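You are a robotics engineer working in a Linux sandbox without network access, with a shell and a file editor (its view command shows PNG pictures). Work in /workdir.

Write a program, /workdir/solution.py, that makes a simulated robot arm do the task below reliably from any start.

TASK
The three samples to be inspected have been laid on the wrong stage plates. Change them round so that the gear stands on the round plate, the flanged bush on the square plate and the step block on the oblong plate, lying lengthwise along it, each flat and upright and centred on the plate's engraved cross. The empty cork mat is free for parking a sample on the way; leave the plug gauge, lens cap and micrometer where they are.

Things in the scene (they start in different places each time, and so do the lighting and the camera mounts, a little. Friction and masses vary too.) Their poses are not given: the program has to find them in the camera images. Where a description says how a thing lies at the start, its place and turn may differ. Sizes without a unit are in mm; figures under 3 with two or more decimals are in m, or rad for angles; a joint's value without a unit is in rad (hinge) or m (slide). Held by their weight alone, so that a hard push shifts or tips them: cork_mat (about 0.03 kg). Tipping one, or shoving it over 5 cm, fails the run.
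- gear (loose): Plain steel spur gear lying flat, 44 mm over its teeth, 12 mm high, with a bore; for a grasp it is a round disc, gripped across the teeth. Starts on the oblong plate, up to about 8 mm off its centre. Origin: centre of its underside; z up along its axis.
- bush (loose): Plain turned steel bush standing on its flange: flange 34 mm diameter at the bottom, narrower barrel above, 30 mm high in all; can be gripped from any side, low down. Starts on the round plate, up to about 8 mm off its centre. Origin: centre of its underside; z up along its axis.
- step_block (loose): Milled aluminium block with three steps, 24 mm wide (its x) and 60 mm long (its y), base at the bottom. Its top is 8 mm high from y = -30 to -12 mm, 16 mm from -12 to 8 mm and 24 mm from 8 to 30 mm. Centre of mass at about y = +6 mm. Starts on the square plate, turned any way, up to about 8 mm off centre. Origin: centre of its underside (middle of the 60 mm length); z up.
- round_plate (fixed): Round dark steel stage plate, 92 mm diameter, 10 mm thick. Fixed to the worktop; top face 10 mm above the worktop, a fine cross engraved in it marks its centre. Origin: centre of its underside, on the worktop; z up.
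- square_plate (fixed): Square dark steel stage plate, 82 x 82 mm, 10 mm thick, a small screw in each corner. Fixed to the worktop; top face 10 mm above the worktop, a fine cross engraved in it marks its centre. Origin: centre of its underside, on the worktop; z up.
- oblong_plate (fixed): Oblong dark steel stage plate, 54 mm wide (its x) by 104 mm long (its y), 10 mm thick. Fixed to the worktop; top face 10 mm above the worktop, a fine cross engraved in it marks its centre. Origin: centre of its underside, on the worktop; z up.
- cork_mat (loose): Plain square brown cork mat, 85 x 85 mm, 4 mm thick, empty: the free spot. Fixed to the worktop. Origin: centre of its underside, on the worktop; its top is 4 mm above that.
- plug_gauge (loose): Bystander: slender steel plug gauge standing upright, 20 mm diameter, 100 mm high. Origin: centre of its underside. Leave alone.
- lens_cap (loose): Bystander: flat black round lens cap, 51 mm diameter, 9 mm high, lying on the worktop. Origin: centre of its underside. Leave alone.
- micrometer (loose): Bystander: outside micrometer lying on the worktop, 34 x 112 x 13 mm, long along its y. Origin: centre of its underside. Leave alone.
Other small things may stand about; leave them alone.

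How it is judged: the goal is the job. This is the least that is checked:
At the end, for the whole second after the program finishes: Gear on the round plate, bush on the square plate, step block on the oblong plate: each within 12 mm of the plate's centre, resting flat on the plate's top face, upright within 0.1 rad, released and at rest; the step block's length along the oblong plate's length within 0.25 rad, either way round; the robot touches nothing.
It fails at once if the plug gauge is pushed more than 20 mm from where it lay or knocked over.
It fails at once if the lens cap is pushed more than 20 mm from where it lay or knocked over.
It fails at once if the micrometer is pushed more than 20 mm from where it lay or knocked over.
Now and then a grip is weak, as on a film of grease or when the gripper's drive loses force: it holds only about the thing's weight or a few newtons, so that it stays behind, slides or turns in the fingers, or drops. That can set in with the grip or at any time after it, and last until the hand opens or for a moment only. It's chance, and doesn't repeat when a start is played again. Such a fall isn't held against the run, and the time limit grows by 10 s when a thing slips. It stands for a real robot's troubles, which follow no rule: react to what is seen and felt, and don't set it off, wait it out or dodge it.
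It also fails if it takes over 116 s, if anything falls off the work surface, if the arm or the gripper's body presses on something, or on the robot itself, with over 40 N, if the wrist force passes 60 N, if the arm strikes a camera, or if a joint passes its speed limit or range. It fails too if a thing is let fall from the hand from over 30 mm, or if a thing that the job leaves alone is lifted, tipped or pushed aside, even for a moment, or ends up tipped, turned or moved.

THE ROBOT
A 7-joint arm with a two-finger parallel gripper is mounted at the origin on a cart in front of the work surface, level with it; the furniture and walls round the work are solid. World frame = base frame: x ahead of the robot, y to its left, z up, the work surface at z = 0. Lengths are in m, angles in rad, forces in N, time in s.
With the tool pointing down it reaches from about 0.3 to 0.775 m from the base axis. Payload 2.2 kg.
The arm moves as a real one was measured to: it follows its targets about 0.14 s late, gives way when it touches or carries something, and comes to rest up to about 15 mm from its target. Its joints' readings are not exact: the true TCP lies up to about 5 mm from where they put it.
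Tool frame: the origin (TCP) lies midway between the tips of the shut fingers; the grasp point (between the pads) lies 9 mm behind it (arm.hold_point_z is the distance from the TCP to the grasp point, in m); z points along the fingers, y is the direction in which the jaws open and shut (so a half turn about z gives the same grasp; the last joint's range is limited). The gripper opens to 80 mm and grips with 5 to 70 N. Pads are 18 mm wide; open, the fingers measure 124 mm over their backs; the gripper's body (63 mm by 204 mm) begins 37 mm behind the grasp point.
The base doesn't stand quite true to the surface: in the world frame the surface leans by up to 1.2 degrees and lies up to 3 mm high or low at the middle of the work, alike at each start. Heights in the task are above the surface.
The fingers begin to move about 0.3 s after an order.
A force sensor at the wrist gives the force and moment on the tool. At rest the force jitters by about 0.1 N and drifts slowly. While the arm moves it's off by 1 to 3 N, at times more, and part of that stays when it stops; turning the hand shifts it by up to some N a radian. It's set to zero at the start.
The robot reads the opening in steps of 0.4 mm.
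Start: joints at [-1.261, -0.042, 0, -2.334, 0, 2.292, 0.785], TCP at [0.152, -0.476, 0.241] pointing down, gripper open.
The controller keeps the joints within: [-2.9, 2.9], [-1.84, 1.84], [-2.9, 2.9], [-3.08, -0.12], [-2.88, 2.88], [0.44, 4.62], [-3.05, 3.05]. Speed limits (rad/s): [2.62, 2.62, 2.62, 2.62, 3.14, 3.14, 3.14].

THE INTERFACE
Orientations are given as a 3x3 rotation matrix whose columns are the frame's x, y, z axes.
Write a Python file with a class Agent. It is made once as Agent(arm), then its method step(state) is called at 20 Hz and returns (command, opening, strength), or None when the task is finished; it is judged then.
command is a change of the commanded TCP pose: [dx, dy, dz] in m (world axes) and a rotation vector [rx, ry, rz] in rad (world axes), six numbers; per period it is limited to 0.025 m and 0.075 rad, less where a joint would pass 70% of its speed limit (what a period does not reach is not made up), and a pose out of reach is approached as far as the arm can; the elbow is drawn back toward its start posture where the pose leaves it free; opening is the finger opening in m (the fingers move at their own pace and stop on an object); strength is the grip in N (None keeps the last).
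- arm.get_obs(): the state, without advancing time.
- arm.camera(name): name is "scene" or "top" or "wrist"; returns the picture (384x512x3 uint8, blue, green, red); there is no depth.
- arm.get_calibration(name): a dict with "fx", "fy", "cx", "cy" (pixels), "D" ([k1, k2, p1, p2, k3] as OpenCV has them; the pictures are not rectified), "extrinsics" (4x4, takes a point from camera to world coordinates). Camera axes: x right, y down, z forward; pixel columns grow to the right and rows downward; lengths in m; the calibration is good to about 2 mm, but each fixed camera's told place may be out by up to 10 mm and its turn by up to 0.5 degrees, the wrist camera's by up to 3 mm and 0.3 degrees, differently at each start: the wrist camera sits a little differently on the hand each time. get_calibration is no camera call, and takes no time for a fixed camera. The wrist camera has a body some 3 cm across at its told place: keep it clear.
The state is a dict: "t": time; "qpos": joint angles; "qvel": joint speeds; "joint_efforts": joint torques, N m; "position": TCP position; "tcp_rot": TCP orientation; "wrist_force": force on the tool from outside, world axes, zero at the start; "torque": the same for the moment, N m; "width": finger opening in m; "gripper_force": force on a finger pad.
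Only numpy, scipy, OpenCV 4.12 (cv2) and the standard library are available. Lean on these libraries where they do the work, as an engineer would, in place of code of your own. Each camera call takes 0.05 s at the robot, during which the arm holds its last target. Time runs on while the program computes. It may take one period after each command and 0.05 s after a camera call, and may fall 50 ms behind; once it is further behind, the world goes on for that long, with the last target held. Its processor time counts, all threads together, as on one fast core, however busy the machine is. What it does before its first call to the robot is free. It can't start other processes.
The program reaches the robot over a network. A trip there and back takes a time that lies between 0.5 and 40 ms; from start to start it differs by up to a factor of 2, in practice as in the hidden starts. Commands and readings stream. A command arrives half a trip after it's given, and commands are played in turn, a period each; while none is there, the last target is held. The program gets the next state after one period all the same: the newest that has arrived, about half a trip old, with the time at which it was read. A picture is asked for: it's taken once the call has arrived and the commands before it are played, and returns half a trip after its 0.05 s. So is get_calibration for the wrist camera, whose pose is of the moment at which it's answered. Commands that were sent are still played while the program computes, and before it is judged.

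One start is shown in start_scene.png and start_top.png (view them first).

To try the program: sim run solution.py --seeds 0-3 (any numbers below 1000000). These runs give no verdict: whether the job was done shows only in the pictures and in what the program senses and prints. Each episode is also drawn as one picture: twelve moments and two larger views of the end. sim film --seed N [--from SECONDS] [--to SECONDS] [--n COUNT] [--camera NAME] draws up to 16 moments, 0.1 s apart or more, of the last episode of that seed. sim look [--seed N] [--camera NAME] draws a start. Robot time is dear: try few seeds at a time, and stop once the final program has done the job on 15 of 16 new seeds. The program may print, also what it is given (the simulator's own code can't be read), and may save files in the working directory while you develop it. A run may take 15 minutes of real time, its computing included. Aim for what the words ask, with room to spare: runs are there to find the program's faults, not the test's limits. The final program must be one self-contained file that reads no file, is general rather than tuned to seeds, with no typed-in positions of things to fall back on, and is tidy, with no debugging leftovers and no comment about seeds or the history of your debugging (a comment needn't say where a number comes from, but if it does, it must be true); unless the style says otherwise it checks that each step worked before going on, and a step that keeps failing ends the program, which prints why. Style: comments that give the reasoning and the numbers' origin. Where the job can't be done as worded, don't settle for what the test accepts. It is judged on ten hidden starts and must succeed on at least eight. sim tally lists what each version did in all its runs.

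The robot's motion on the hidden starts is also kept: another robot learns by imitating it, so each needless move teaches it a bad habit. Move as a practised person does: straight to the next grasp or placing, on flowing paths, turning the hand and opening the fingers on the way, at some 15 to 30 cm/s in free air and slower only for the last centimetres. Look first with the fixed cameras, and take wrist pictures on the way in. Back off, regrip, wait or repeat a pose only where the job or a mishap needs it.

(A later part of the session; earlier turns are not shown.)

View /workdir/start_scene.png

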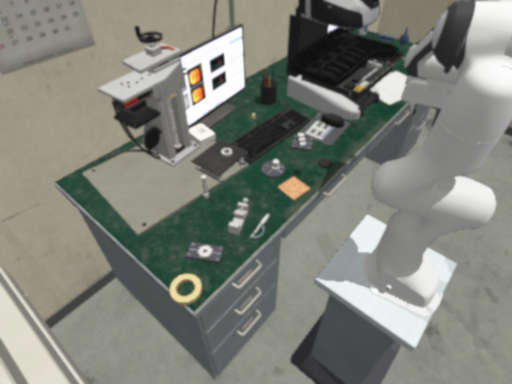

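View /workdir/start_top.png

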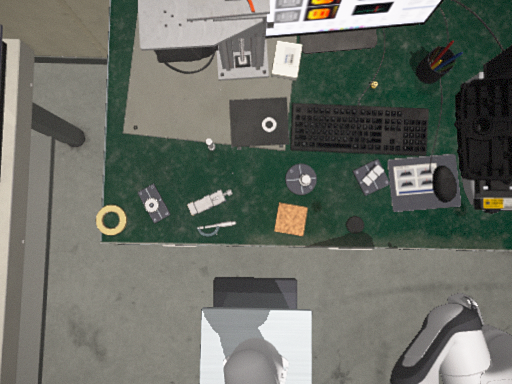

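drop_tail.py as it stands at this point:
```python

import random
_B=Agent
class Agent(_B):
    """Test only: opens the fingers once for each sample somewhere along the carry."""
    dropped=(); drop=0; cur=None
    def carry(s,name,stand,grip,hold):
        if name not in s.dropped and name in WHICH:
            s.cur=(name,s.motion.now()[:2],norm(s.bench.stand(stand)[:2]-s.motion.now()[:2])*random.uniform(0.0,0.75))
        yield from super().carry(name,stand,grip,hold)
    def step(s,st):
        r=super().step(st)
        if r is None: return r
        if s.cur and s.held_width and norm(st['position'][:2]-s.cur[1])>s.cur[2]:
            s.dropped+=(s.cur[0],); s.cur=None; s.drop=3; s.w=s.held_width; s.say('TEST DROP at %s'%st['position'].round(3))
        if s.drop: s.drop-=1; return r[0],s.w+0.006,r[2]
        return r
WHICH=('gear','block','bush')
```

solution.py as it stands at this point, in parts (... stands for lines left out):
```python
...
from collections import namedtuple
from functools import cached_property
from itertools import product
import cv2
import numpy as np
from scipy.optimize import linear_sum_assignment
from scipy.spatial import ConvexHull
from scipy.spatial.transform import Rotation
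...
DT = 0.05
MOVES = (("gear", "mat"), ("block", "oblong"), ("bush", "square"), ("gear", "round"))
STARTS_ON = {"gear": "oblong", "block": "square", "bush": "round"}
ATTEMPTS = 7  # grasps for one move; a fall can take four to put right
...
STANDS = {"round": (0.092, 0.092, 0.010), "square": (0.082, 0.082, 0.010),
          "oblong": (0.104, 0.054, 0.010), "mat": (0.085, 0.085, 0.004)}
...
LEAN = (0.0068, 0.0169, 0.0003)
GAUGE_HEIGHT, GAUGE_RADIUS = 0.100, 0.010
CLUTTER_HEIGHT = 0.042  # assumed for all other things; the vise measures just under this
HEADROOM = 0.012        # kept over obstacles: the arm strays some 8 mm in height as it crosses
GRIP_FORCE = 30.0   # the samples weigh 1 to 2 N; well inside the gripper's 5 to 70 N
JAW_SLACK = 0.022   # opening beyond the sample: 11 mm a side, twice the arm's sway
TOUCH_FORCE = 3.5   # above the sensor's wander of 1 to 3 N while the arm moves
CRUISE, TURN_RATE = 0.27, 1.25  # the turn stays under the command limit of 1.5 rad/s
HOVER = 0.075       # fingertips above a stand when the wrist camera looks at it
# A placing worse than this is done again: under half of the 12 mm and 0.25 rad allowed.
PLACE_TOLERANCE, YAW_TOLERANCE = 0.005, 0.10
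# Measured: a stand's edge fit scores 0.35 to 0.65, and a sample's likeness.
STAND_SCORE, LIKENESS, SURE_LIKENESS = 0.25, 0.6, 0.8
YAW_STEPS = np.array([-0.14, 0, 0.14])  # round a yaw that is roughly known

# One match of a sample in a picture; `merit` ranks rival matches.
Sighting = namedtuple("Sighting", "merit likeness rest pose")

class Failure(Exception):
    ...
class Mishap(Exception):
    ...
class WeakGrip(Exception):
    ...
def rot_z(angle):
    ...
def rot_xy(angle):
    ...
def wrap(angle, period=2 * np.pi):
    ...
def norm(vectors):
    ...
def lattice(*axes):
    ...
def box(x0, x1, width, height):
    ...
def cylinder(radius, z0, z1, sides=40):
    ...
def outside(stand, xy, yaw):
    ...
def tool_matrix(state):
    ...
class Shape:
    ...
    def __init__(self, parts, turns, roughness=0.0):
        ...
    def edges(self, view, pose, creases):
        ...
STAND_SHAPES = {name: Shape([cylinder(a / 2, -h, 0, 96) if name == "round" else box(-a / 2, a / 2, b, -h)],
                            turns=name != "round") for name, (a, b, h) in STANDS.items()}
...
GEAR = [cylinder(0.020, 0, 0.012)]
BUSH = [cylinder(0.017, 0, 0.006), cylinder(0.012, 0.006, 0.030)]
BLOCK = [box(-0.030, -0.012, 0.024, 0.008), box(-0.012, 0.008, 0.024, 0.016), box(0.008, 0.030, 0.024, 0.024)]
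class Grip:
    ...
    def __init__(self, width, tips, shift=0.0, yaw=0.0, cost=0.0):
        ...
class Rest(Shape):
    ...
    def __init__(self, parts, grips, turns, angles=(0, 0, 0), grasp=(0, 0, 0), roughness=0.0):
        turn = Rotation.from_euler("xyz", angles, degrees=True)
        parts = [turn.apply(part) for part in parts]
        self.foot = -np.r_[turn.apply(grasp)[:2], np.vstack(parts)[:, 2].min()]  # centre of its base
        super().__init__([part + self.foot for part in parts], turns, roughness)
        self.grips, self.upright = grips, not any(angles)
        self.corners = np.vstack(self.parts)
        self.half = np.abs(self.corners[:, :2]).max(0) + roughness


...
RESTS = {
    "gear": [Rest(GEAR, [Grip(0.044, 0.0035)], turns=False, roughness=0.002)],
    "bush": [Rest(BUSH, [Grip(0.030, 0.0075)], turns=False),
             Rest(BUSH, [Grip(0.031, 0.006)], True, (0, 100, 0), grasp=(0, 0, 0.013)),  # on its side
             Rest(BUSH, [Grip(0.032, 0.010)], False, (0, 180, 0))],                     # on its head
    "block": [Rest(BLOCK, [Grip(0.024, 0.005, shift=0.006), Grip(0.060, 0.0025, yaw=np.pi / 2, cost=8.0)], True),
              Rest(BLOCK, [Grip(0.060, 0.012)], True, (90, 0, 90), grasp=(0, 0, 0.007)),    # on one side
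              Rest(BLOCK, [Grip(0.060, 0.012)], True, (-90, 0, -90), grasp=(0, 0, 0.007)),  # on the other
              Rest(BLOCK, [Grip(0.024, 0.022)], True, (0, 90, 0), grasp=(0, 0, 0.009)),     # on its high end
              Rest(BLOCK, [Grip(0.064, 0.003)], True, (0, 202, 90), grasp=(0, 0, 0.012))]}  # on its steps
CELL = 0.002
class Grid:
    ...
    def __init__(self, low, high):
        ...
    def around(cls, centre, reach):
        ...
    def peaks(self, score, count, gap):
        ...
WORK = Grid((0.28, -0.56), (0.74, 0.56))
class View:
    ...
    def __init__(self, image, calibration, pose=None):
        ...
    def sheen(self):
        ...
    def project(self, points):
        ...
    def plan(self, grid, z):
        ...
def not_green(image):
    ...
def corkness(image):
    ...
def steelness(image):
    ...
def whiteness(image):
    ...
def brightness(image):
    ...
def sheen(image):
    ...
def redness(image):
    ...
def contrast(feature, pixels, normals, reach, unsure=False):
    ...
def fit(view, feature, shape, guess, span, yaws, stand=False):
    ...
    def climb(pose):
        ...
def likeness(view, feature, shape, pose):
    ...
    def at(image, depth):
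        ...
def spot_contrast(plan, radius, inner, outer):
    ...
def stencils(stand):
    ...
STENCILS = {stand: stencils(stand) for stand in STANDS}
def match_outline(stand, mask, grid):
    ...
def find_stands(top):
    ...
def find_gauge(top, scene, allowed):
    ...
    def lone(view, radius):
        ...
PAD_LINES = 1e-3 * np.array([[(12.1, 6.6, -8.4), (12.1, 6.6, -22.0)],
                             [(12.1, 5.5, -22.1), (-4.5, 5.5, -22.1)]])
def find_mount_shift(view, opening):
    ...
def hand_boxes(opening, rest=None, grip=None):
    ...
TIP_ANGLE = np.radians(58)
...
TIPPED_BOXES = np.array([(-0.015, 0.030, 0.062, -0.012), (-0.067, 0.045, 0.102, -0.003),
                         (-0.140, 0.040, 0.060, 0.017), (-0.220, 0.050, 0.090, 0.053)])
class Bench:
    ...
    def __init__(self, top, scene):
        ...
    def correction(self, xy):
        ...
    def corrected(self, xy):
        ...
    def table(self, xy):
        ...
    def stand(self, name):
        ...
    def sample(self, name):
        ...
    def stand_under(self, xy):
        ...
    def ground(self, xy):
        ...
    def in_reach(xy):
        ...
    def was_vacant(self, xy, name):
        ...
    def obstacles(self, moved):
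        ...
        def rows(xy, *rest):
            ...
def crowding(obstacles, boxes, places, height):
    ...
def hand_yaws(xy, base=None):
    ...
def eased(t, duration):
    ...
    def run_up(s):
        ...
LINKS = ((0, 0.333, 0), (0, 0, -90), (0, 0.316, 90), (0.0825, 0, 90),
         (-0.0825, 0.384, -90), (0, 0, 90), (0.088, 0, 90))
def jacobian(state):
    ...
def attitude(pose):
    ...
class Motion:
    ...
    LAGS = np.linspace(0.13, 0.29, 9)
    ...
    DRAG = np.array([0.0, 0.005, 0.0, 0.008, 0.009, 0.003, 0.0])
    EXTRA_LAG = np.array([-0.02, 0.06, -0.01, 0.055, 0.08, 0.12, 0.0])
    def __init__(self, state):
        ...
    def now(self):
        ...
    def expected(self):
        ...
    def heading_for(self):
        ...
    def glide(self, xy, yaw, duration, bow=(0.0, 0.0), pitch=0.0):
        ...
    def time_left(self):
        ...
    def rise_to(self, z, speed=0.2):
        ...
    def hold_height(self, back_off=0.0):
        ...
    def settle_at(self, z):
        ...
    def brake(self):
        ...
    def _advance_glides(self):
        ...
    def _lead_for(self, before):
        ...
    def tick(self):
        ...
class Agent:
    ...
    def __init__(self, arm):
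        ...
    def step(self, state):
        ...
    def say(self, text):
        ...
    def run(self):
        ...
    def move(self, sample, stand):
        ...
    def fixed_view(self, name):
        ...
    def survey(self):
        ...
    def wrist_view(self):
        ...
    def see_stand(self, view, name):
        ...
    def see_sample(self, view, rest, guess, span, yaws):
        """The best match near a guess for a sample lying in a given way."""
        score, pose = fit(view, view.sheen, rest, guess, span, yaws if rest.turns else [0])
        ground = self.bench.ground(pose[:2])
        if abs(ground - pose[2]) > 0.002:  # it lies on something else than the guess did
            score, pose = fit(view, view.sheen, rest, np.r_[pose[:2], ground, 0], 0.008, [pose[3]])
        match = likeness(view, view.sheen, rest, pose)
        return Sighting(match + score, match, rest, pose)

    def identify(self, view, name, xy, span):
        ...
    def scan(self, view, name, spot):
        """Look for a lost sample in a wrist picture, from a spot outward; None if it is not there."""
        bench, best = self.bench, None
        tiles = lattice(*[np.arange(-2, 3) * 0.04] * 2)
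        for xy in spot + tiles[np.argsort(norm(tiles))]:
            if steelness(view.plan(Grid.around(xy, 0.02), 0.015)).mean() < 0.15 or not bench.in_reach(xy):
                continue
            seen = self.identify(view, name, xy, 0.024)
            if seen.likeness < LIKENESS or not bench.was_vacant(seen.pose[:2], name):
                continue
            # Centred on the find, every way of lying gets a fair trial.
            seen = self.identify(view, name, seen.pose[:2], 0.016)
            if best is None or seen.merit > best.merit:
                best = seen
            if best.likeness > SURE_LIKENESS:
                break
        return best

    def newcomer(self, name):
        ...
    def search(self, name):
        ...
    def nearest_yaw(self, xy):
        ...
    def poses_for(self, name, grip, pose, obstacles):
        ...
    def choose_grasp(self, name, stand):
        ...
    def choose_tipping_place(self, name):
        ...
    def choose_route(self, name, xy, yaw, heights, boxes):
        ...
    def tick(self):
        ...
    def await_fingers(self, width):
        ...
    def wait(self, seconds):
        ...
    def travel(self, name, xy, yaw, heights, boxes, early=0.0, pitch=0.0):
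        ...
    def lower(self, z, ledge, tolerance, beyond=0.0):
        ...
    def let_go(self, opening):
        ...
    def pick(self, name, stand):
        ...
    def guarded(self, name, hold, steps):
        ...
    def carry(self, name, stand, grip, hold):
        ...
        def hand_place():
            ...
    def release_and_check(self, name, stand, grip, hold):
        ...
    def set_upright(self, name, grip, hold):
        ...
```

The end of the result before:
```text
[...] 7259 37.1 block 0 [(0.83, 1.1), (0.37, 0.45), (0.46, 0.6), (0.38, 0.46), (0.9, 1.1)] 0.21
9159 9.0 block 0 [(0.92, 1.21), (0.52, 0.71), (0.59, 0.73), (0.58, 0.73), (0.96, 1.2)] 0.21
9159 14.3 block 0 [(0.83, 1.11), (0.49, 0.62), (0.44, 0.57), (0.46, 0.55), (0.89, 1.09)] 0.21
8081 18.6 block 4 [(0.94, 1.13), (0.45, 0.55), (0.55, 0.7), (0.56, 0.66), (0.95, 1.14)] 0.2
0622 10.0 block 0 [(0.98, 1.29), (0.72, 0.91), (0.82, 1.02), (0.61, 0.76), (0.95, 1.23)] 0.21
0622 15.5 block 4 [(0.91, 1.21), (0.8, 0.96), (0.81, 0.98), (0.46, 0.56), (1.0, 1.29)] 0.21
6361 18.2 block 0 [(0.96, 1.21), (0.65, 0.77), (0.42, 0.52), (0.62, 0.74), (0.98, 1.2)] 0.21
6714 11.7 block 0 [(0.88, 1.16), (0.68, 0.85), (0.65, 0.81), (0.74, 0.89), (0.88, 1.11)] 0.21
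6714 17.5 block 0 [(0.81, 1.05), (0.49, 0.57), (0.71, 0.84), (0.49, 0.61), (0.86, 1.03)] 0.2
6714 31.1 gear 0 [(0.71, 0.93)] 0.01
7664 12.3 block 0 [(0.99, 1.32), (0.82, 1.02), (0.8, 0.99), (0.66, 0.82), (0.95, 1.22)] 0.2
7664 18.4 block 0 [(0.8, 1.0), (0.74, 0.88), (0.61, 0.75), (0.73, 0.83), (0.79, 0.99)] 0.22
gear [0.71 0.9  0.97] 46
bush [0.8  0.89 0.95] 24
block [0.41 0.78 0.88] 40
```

```bash
cd /workdir; cat > ed6.py <<'E'
exec(open('edlib.py').read())
rep('''        self.corners = np.vstack(self.parts)
''','''        # A half turn is a rare fall, and from above looks much like no fall at all.
        self.handicap = 0.15 if angles[1] >= 180 else 0.0
        self.corners = np.vstack(self.parts)
''')
rep("Sighting(match + score,","Sighting(match + score - rest.handicap,")
between("# Measured: a stand's edge fit","YAW_STEPS",'''STAND_SCORE = 0.25  # measured: a stand's edge fit scores 0.35 to 0.65
# Measured likeness: 0.7 to 1 for a sample, up to 0.6 for an empty plate, and up to
# 0.76 for a toppled block taken as upright. Hence the least that will do where
# the sample is expected, the least in a search, and enough to look no further.
LIKENESS, FOUND_LIKENESS, SURE_LIKENESS = 0.6, 0.7, 0.8
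''')
rep('''            if seen.likeness < LIKENESS or not bench.was_vacant(seen.pose[:2], name):
                continue
            # Centred on the find, every way of lying gets a fair trial.
            seen = self.identify(view, name, seen.pose[:2], 0.016)
            if best is None or seen.merit > best.merit:
                best = seen
            if best.likeness > SURE_LIKENESS:
                break
''','''            if seen.likeness > LIKENESS:  # centred on the find, every way of lying gets a fair trial
                seen = self.identify(view, name, seen.pose[:2], 0.016)
            if seen.likeness < FOUND_LIKENESS or not bench.was_vacant(seen.pose[:2], name):
                continue
            if best is None or seen.merit > best.merit:
                best = seen
            if best.likeness > SURE_LIKENESS:
                break
''')
save()
d=open('drop_tail.py').read().replace("WHICH=('gear','block','bush')","WHICH=('block',)").replace("random.uniform(0.0,0.75)","random.uniform(0.1,0.45)")
open('drop_tail.py','w').write(d)
E
python3 ed6.py; mv data/run_* old/; cat solution.py dbg_tail.py drop_tail.py > drop.py; sim run drop.py --seeds 12-14 > r.log; grep -vE "fit " r.log | awk '/^seed/{p=1} /bush set|gear set down.*mat/{print; p=/gear/; next} p||/done|giving|pkl/'
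```

```text
seed 12: ran (75.91 s, 3.23 s of it while the program computed)
  peaks (forces smoothed over 0.04 s; joint_speed as a share of its limit): {'wrist_N': 19.66, 'joint_speed': 0.66}
  printed:
      0.0 s     route [0.566 0.297] yaw -1.20 h 0.085 bow [-0.  0.]
            see 0.96 d=[-2.  1.  0.]
      5.3 s     lowered touch=False dz=6.7 err=[  0.5  -0.5   0.3 -12.8   0.2]
      6.0 s     hold [ 0.1  0.  -3.5] w=42.9
      6.0 s     route [ 0.457 -0.079] yaw -0.75 h 0.079 bow [-0.04  0.01]
      9.8 s     lowered touch=True dz=-1.5 err=[-0.9 -0.1  0.6  0.4 -1.5]
            see 1.00 d=[ 1.2 -0.6  0. ]
     10.8 s  gear set down 2.4 mm from the centre of the mat stand
     10.8 s     route [0.561 0.026] yaw -1.46 h 0.085 bow [-0.  0.]
            see 0.93 d=[0.  0.6 0. ]
     12.9 s     lowered touch=False dz=7.1 err=[ 0.6 -0.4  1.8 -4.5 -2. ]
     13.7 s     hold [ -6.4   0.  -11.3] w=23.6
     13.7 s     route [0.571 0.297] yaw 0.82 h 0.120 bow [-0.  0.]
     15.0 s  TEST DROP at [0.558 0.069 0.126]
     15.7 s  block: it slipped out of the fingers
     15.7 s     route [0.566 0.17 ] yaw 0.17 h 0.125 bow [ 0. -0.]
            ident block 3 0.56 0.80 [ 576.  140.    6. 3918.]
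            ident block 3 0.57 0.81 [ 577.  141.    7. 3915.]
            ident block 4 1.00 1.18 [534. 111.   6. 723.]
            ident block 4 1.00 1.18 [534. 111.   5. 720.]
     17.1 s  block found again, toppled
     17.1 s     route [0.534 0.111] yaw 0.72 h 0.125 bow [ 0. -0.]
            see 1.00 d=[0.4 0.  0. ]
     20.2 s     lowered touch=False dz=8.9 err=[-1.1  0.3 -0.   2.1  5.1]
     21.5 s  block: bad grasp: 51 mm wide, 24 N
     21.5 s     route [0.535 0.111] yaw 0.71 h 0.095 bow [-0.  0.]
            ident block 4 1.00 1.16 [537. 113.   5. 755.]
            ident block 4 1.00 1.16 [537. 113.   5. 750.]
     23.0 s  block found again, toppled
     23.0 s     route [0.537 0.113] yaw 0.75 h 0.085 bow [-0.  0.]
            see 1.00 d=[0.2 0.2 0. ]
     25.3 s     lowered touch=False dz=7.0 err=[0.4 0.6 0.1 1.2 3.5]
     25.9 s     hold [ 0.9  0.  -3. ] w=63.0
     25.9 s     route [0.573 0.28 ] yaw -0.82 h 0.080 bow [-0.04  0.01]
     26.2 s     lowered touch=False dz=-0.0 err=[-0.  -0.1 -0.   2.7  1.4]
     26.6 s  block: the grip went weak on lifting
     26.6 s     route [0.535 0.113] yaw 0.76 h 0.095 bow [ 0. -0.]
            ident block 4 1.00 1.16 [536. 113.   5. 755.]
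            ident block 4 1.00 1.16 [536. 113.   5. 755.]
     28.1 s  block found again, toppled
     28.1 s     route [0.536 0.113] yaw 0.75 h 0.085 bow [-0.  0.]
            see 1.00 d=[-0.2  0.2  0. ]
     30.4 s     lowered touch=False dz=7.2 err=[0.3 0.8 3.3 0.5 4.1]
     31.1 s     hold [-0.3  0.  -3.7] w=63.0
     31.1 s     route [0.573 0.28 ] yaw -0.82 h 0.080 bow [-0.04  0.01]
     35.0 s     lowered touch=False dz=1.4 err=[-0.3  1.5 -8.6  9.   6.6]
     35.5 s  block tipped over on the oblong stand
     35.5 s     route [0.567 0.293] yaw -0.82 h 0.095 bow [-0. -0.]
            ident block 2 0.97 1.25 [ 568.  289.   19. 5130.]
            ident block 2 0.97 1.25 [ 568.  289.   19. 5130.]
     38.0 s  block found again, toppled
     38.0 s     route [0.568 0.289] yaw -1.15 h 0.085 bow [0. 0.]
            see 0.99 d=[ 0. -1.  0.]
     40.1 s     lowered touch=False dz=7.4 err=[-2.6 -0.4 -4.1  9.1 -2. ]
     40.8 s     hold [  0.2   0.  -12.5] w=59.5
     40.8 s     route [0.569 0.291] yaw -0.82 h 0.080 bow [-0.  0.]
     41.1 s     lowered touch=False dz=0.4 err=[ 1.   0.   1.2 -0.8 -0.2]
     41.5 s  block: the grip went weak on lifting
     41.5 s     route [0.569 0.288] yaw -1.15 h 0.095 bow [-0.  0.]
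            ident block 2 0.94 1.20 [ 570.  288.   19. 5142.]
            ident block 2 0.95 1.21 [ 570.  288.   19. 5145.]
     42.9 s  block found again, toppled
     42.9 s     route [0.57  0.288] yaw -1.14 h 0.085 bow [-0.  0.]
            see 0.98 d=[ 0.  -0.2  0. ]
     45.0 s     lowered touch=False dz=8.2 err=[  0.    0.6 -11.4   2.1  -2.1]
     45.7 s     hold [  0.2   0.  -13.2] w=59.5
     45.7 s     route [0.569 0.292] yaw -0.82 h 0.080 bow [-0. -0.]
     48.8 s     lowered touch=True dz=5.1 err=[  2.4   3.1 -35.6   0.3  25.5]
     49.4 s  block tipped over on the oblong stand
     49.4 s     route [0.567 0.293] yaw -0.82 h 0.095 bow [-0. -0.]
            ident block 0 0.94 1.23 [ 569.  298.   19. 3872.]
            ident block 0 0.94 1.23 [ 569.  298.   19. 3875.]
     51.8 s  block found again, upright
     51.8 s     route [0.569 0.298] yaw 0.73 h 0.085 bow [-0.  0.]
            see 1.00 d=[-0.8 -1.2  0. ]
     55.0 s     lowered touch=False dz=11.1 err=[  1.7  -0.3 -14.1  -4.7 -13.5]
     55.8 s     hold [ 4.3  0.  -4.4] w=24.0
     55.8 s     route [0.563 0.29 ] yaw 0.82 h 0.047 bow [ 0. -0.]
     57.7 s     lowered touch=True dz=-1.3 err=[ -0.7  -0.3  -9.2  -2.2 -22.2]
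            see 0.95 d=[-0.6  0.   0. ]
     58.7 s  block set down 0.9 mm from the centre of the oblong stand, 0.004 rad askew
     58.7 s     route [ 0.538 -0.34 ] yaw 1.65 h 0.125 bow [ 0. -0.]
            see 0.92 d=[-1.4  2.4  0. ]
     63.1 s     lowered touch=False dz=9.0 err=[  0.3   1.1 -21.7  -6.    0.9]
     63.8 s     hold [-0.1  0.  -9. ] w=29.9
     63.8 s     route [0.559 0.03 ] yaw 1.50 h 0.050 bow [-0.  0.]
     66.7 s     lowered touch=True dz=1.7 err=[ 1.2 -1.3  0.5 -0.1 -6.9]
            see 0.97 d=[-0.8 -0.8  0. ]
     67.6 s  bush set down 3.1 mm from the centre of the square stand
     74.6 s  done: all three samples checked on their plates
    /workdir/data/run_5380145874178.pkl
seed 13: ran (41.9 s, 1.29 s of it while the program computed)
  peaks (forces smoothed over 0.04 s; joint_speed as a share of its limit): {'wrist_N': 11.42, 'joint_speed': 0.28}
  printed:
      0.0 s     route [0.492 0.025] yaw -1.20 h 0.085 bow [-0.  0.]
            see 0.96 d=[ 0.6 -1.6  0. ]
      4.2 s     lowered touch=False dz=6.9 err=[ 0.8 -0.8 -3.2 -1.7 -5.8]
      4.9 s     hold [-0.7  0.  -4.4] w=42.9
      4.9 s     route [0.542 0.367] yaw -1.20 h 0.079 bow [-0.  0.]
      8.4 s     lowered touch=True dz=-0.9 err=[  0.5  -1.6   3.1 -11.7   2.2]
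            see 0.94 d=[ 0. -1.  0.]
      9.4 s  gear set down 2.7 mm from the centre of the mat stand
      9.4 s     route [ 0.508 -0.179] yaw -0.79 h 0.085 bow [ 0. -0.]
            see 0.96 d=[-1.   1.2  0. ]
     13.1 s     lowered touch=False dz=10.0 err=[ 3.1 -1.1  7.5 -2.   2.1]
     13.8 s     hold [ 5.1  0.  -4.1] w=23.6
     13.8 s     route [0.485 0.013] yaw 0.40 h 0.047 bow [-0. -0.]
     14.6 s  TEST DROP at [ 0.502 -0.141  0.048]
     15.3 s  block: it slipped out of the fingers
     15.3 s     route [ 0.487 -0.009] yaw 0.41 h 0.095 bow [0. 0.]
            ident block 3 0.64 0.83 [489.  -1.  13. 375.]
            ident block 3 0.63 0.83 [489.  -1.  13. 370.]
            ident block 1 0.49 0.60 [460.   6.  13. 430.]
            ident block 0 1.00 1.36 [ 491.  -64.    2. 3523.]
            ident block 0 1.00 1.36 [ 491.  -64.    2. 3525.]
     16.6 s  block found again, upright
     16.6 s     route [ 0.491 -0.064] yaw 0.38 h 0.085 bow [0. 0.]
            see 1.00 d=[0.4 0.4 0. ]
     19.6 s     lowered touch=False dz=8.6 err=[1.2 0.2 0.8 1.6 3.2]
     20.2 s     hold [ 5.8  0.  -5.5] w=23.6
     20.2 s     route [0.484 0.013] yaw 0.40 h 0.047 bow [-0. -0.]
     22.4 s     lowered touch=True dz=-4.9 err=[ 2.1 -0.2  0.2 -7.7 -0.8]
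            see 0.98 d=[-2.8  0.8  0. ]
     23.4 s  block set down 2.5 mm from the centre of the oblong stand, 0.000 rad askew
     23.4 s     route [ 0.465 -0.309] yaw 0.45 h 0.085 bow [ 0. -0.]
            see 0.90 d=[-1.   1.2  0. ]
     26.1 s     lowered touch=False dz=7.0 err=[ 0.2 -0.1 -0.6  0.6  3.8]
     26.8 s     hold [-0.6  0.  -7.9] w=30.3
     26.8 s     route [ 0.502 -0.178] yaw 0.45 h 0.050 bow [-0.  0.]
     28.9 s     lowered touch=True dz=-0.6 err=[-3.  -0.9 -1.7  0.5 -0.5]
            see 0.99 d=[ 0.  -0.4  0. ]
     29.8 s  bush set down 3.1 mm from the centre of the square stand
     40.6 s  done: all three samples checked on their plates
    /workdir/data/run_5349636019236.pkl
seed 14: ran (64.13 s, 10.75 s of it while the program computed)
  peaks (forces smoothed over 0.04 s; joint_speed as a share of its limit): {'wrist_N': 14.53, 'joint_speed': 0.7}
  printed:
      0.0 s     route [0.552 0.24 ] yaw -1.20 h 0.085 bow [-0.  0.]
            see 0.99 d=[ 0.8 -0.4  0. ]
      5.1 s     lowered touch=False dz=7.0 err=[  0.1  -0.4   2.7 -15.6  -0.6]
      5.8 s     hold [-0.3  0.  -4.1] w=42.9
      5.8 s     route [ 0.499 -0.124] yaw 0.00 h 0.079 bow [ 0. -0.]
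      9.4 s     lowered touch=True dz=0.9 err=[-0.2  0.8 -2.5  0.3  1.9]
            see 0.91 d=[-1.2  1.4  0. ]
     10.4 s  gear set down 1.6 mm from the centre of the mat stand
     10.4 s     route [0.484 0.002] yaw -0.27 h 0.085 bow [-0. -0.]
            see 0.81 d=[-0.2 -0.2  0. ]
     12.5 s     lowered touch=False dz=8.3 err=[ 3.3 -0.  -0.4 -4.2  2.3]
     13.2 s     hold [ 5.   0.  -3.7] w=23.6
     13.2 s     route [0.554 0.238] yaw -1.16 h 0.063 bow [-0.  0.]
     14.3 s  TEST DROP at [0.504 0.1   0.077]
     15.1 s  block: it slipped out of the fingers
     15.1 s     route [0.553 0.241] yaw -1.16 h 0.095 bow [-0. -0.]
            ident block 1 0.55 0.71 [ 580.  219.   19. 3550.]
            ident block 0 0.33 0.48 [ 493.  235.    8. 4715.]
            ident block 0 0.42 0.66 [ 555.  208.   19. 5120.]
            ident block 2 0.44 0.56 [ 566.  253.   19. 3555.]
            ident block 2 0.64 0.80 [ 569.  246.   19. 3552.]
            ident block 2 0.64 0.80 [ 569.  246.   19. 3555.]
            ident block 1 0.55 0.63 [ 539.  258.   19. 5135.]
            ident block 0 0.47 0.70 [ 576.  218.   19. 5110.]
            ident block 2 1.00 1.34 [ 497.  197.    8. 3138.]
            ident block 2 1.00 1.34 [ 497.  197.    7. 3140.]
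     16.5 s  block found again, toppled
     16.5 s     route [0.497 0.197] yaw 3.14 h 0.085 bow [ 0. -0.]
            see 1.00 d=[ 0.4 -1.   0. ]
     23.6 s     lowered touch=False dz=5.8 err=[-0.6 -2.  11.  -4.8  4.1]
     24.3 s     hold [  1.6   0.  -14.5] w=59.5
     24.3 s     route [0.557 0.233] yaw -1.10 h 0.130 bow [-0.  0.]
     31.4 s     lowered touch=True dz=2.7 err=[   0.6   -0.7  538.4   61.2 -129.4]
     32.0 s  block tipped over on the oblong stand
     32.0 s     route [0.556 0.234] yaw -1.10 h 0.095 bow [-0. -0.]
            ident block 0 0.93 1.16 [ 559.  229.   19. 4105.]
            ident block 0 0.93 1.16 [ 559.  229.   19. 4105.]
     34.3 s  block found again, upright
     34.3 s     route [0.559 0.229] yaw 0.96 h 0.085 bow [0. 0.]
            see 0.95 d=[-1.8 -0.4  0. ]
     39.4 s     lowered touch=False dz=4.6 err=[ -3.2  -3.  177.4   2.9 185.2]
     40.0 s     hold [ 5.3  0.  -6.5] w=27.2
     40.0 s     route [0.555 0.226] yaw 1.98 h 0.080 bow [-0.  0.]
     43.7 s     lowered touch=True dz=-7.1 err=[-105.7   -0.4   90.5    1.1   37.2]
            see 1.00 d=[ 1.2  0.8 -9.8]
     44.7 s  block: 105.2 mm from the centre of the oblong stand, 0.048 rad askew
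     44.7 s     route [0.451 0.229] yaw 2.02 h 0.085 bow [-0. -0.]
            see 0.05 d=[2.6 0.  0. ]
     45.6 s  block: it is not where it was expected
     45.6 s     route [0.451 0.229] yaw 2.02 h 0.095 bow [-0.  0.]
            ident block 3 0.10 0.23 [435. 240.   4. 610.]
            ident block 3 0.15 0.27 [435. 240.   4. 553.]
            ident block 1 0.21 0.33 [429. 174.   3. 540.]
            ident block 2 0.09 0.20 [ 446.  242.    4. 3815.]
            ident block 0 0.00 0.12 [ 497.  222.    3. 3038.]
            ident block 2 0.01 0.13 [ 481.  160.    3. 3785.]
            ident block 2 0.18 0.30 [427. 174.   4. 433.]
            ident block 2 0.09 0.16 [ 464.  250.    4. 5342.]
            ident block 1 0.21 0.32 [429. 175.   3. 535.]
            ident block 2 0.00 0.06 [ 476.  291.    5. 5283.]
            ident block 1 0.00 0.09 [ 532.  254.   13. 5320.]
            ident block 2 0.00 0.08 [ 485.  297.    5. 5288.]
            ident block 1 0.00 0.08 [531. 162.   3. 750.]
            ident block 0 0.06 0.18 [ 468.  124.    3. 2255.]
            ident block 2 0.00 0.09 [ 541.  260.   13. 5315.]
            ident block 2 0.00 0.13 [ 511.  123.    3. 3845.]
            ident block 2 0.00 0.08 [ 503.  309.    5. 5283.]
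     46.8 s     route [ 0.152 -0.476] yaw -1.26 h 0.241 bow [ 0. -0.]
     54.6 s     route [0.444 0.241] yaw -1.26 h 0.095 bow [-0.  0.]
            ident block 2 0.19 0.34 [ 447.  249.    4. 5165.]
            ident block 3 0.30 0.45 [428. 178.   3. 670.]
            ident block 0 0.20 0.30 [464. 255.   4. 280.]
            ident block 0 0.19 0.29 [465. 256.   3. 280.]
            ident block 2 0.18 0.32 [ 466.  204.    3. 5130.]
            ident block 0 0.19 0.29 [465. 255.   4. 280.]
            ident block 0 0.31 0.43 [ 445.  168.    3. 2220.]
            ident block 1 0.00 0.10 [ 414.  344.    5. 2470.]
            ident block 3 0.00 0.12 [ 506.  267.    4. 2025.]
            ident block 0 0.00 0.19 [ 378.  302.    5. 4370.]
            ident block 3 0.00 0.05 [ 504.  347.    5. 5273.]
            ident block 1 0.00 0.10 [ 530.  186.    3. 1965.]
            ident block 1 0.15 0.27 [ 472.  162.    3. 1970.]
            ident block 0 0.00 0.16 [ 390.  326.    5. 4208.]
            ident block 3 0.00 0.12 [ 503.  266.    4. 2022.]
            ident block 0 0.00 0.16 [ 390.  326.    5. 4210.]
            ident block 1 0.00 0.10 [ 513.  179.    3. 1965.]
            ident block 2 0.00 0.11 [ 548.  295.    5. 5152.]
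     62.8 s  giving up: the block is not to be found
    /workdir/data/run_5379463513050.pkl
seed 12 drawn, picture: /workdir/pics/film_49_12.png
seed 13 drawn, picture: /workdir/pics/film_49_13.png
seed 14 drawn, picture: /workdir/pics/film_49_14.png
3 run
```

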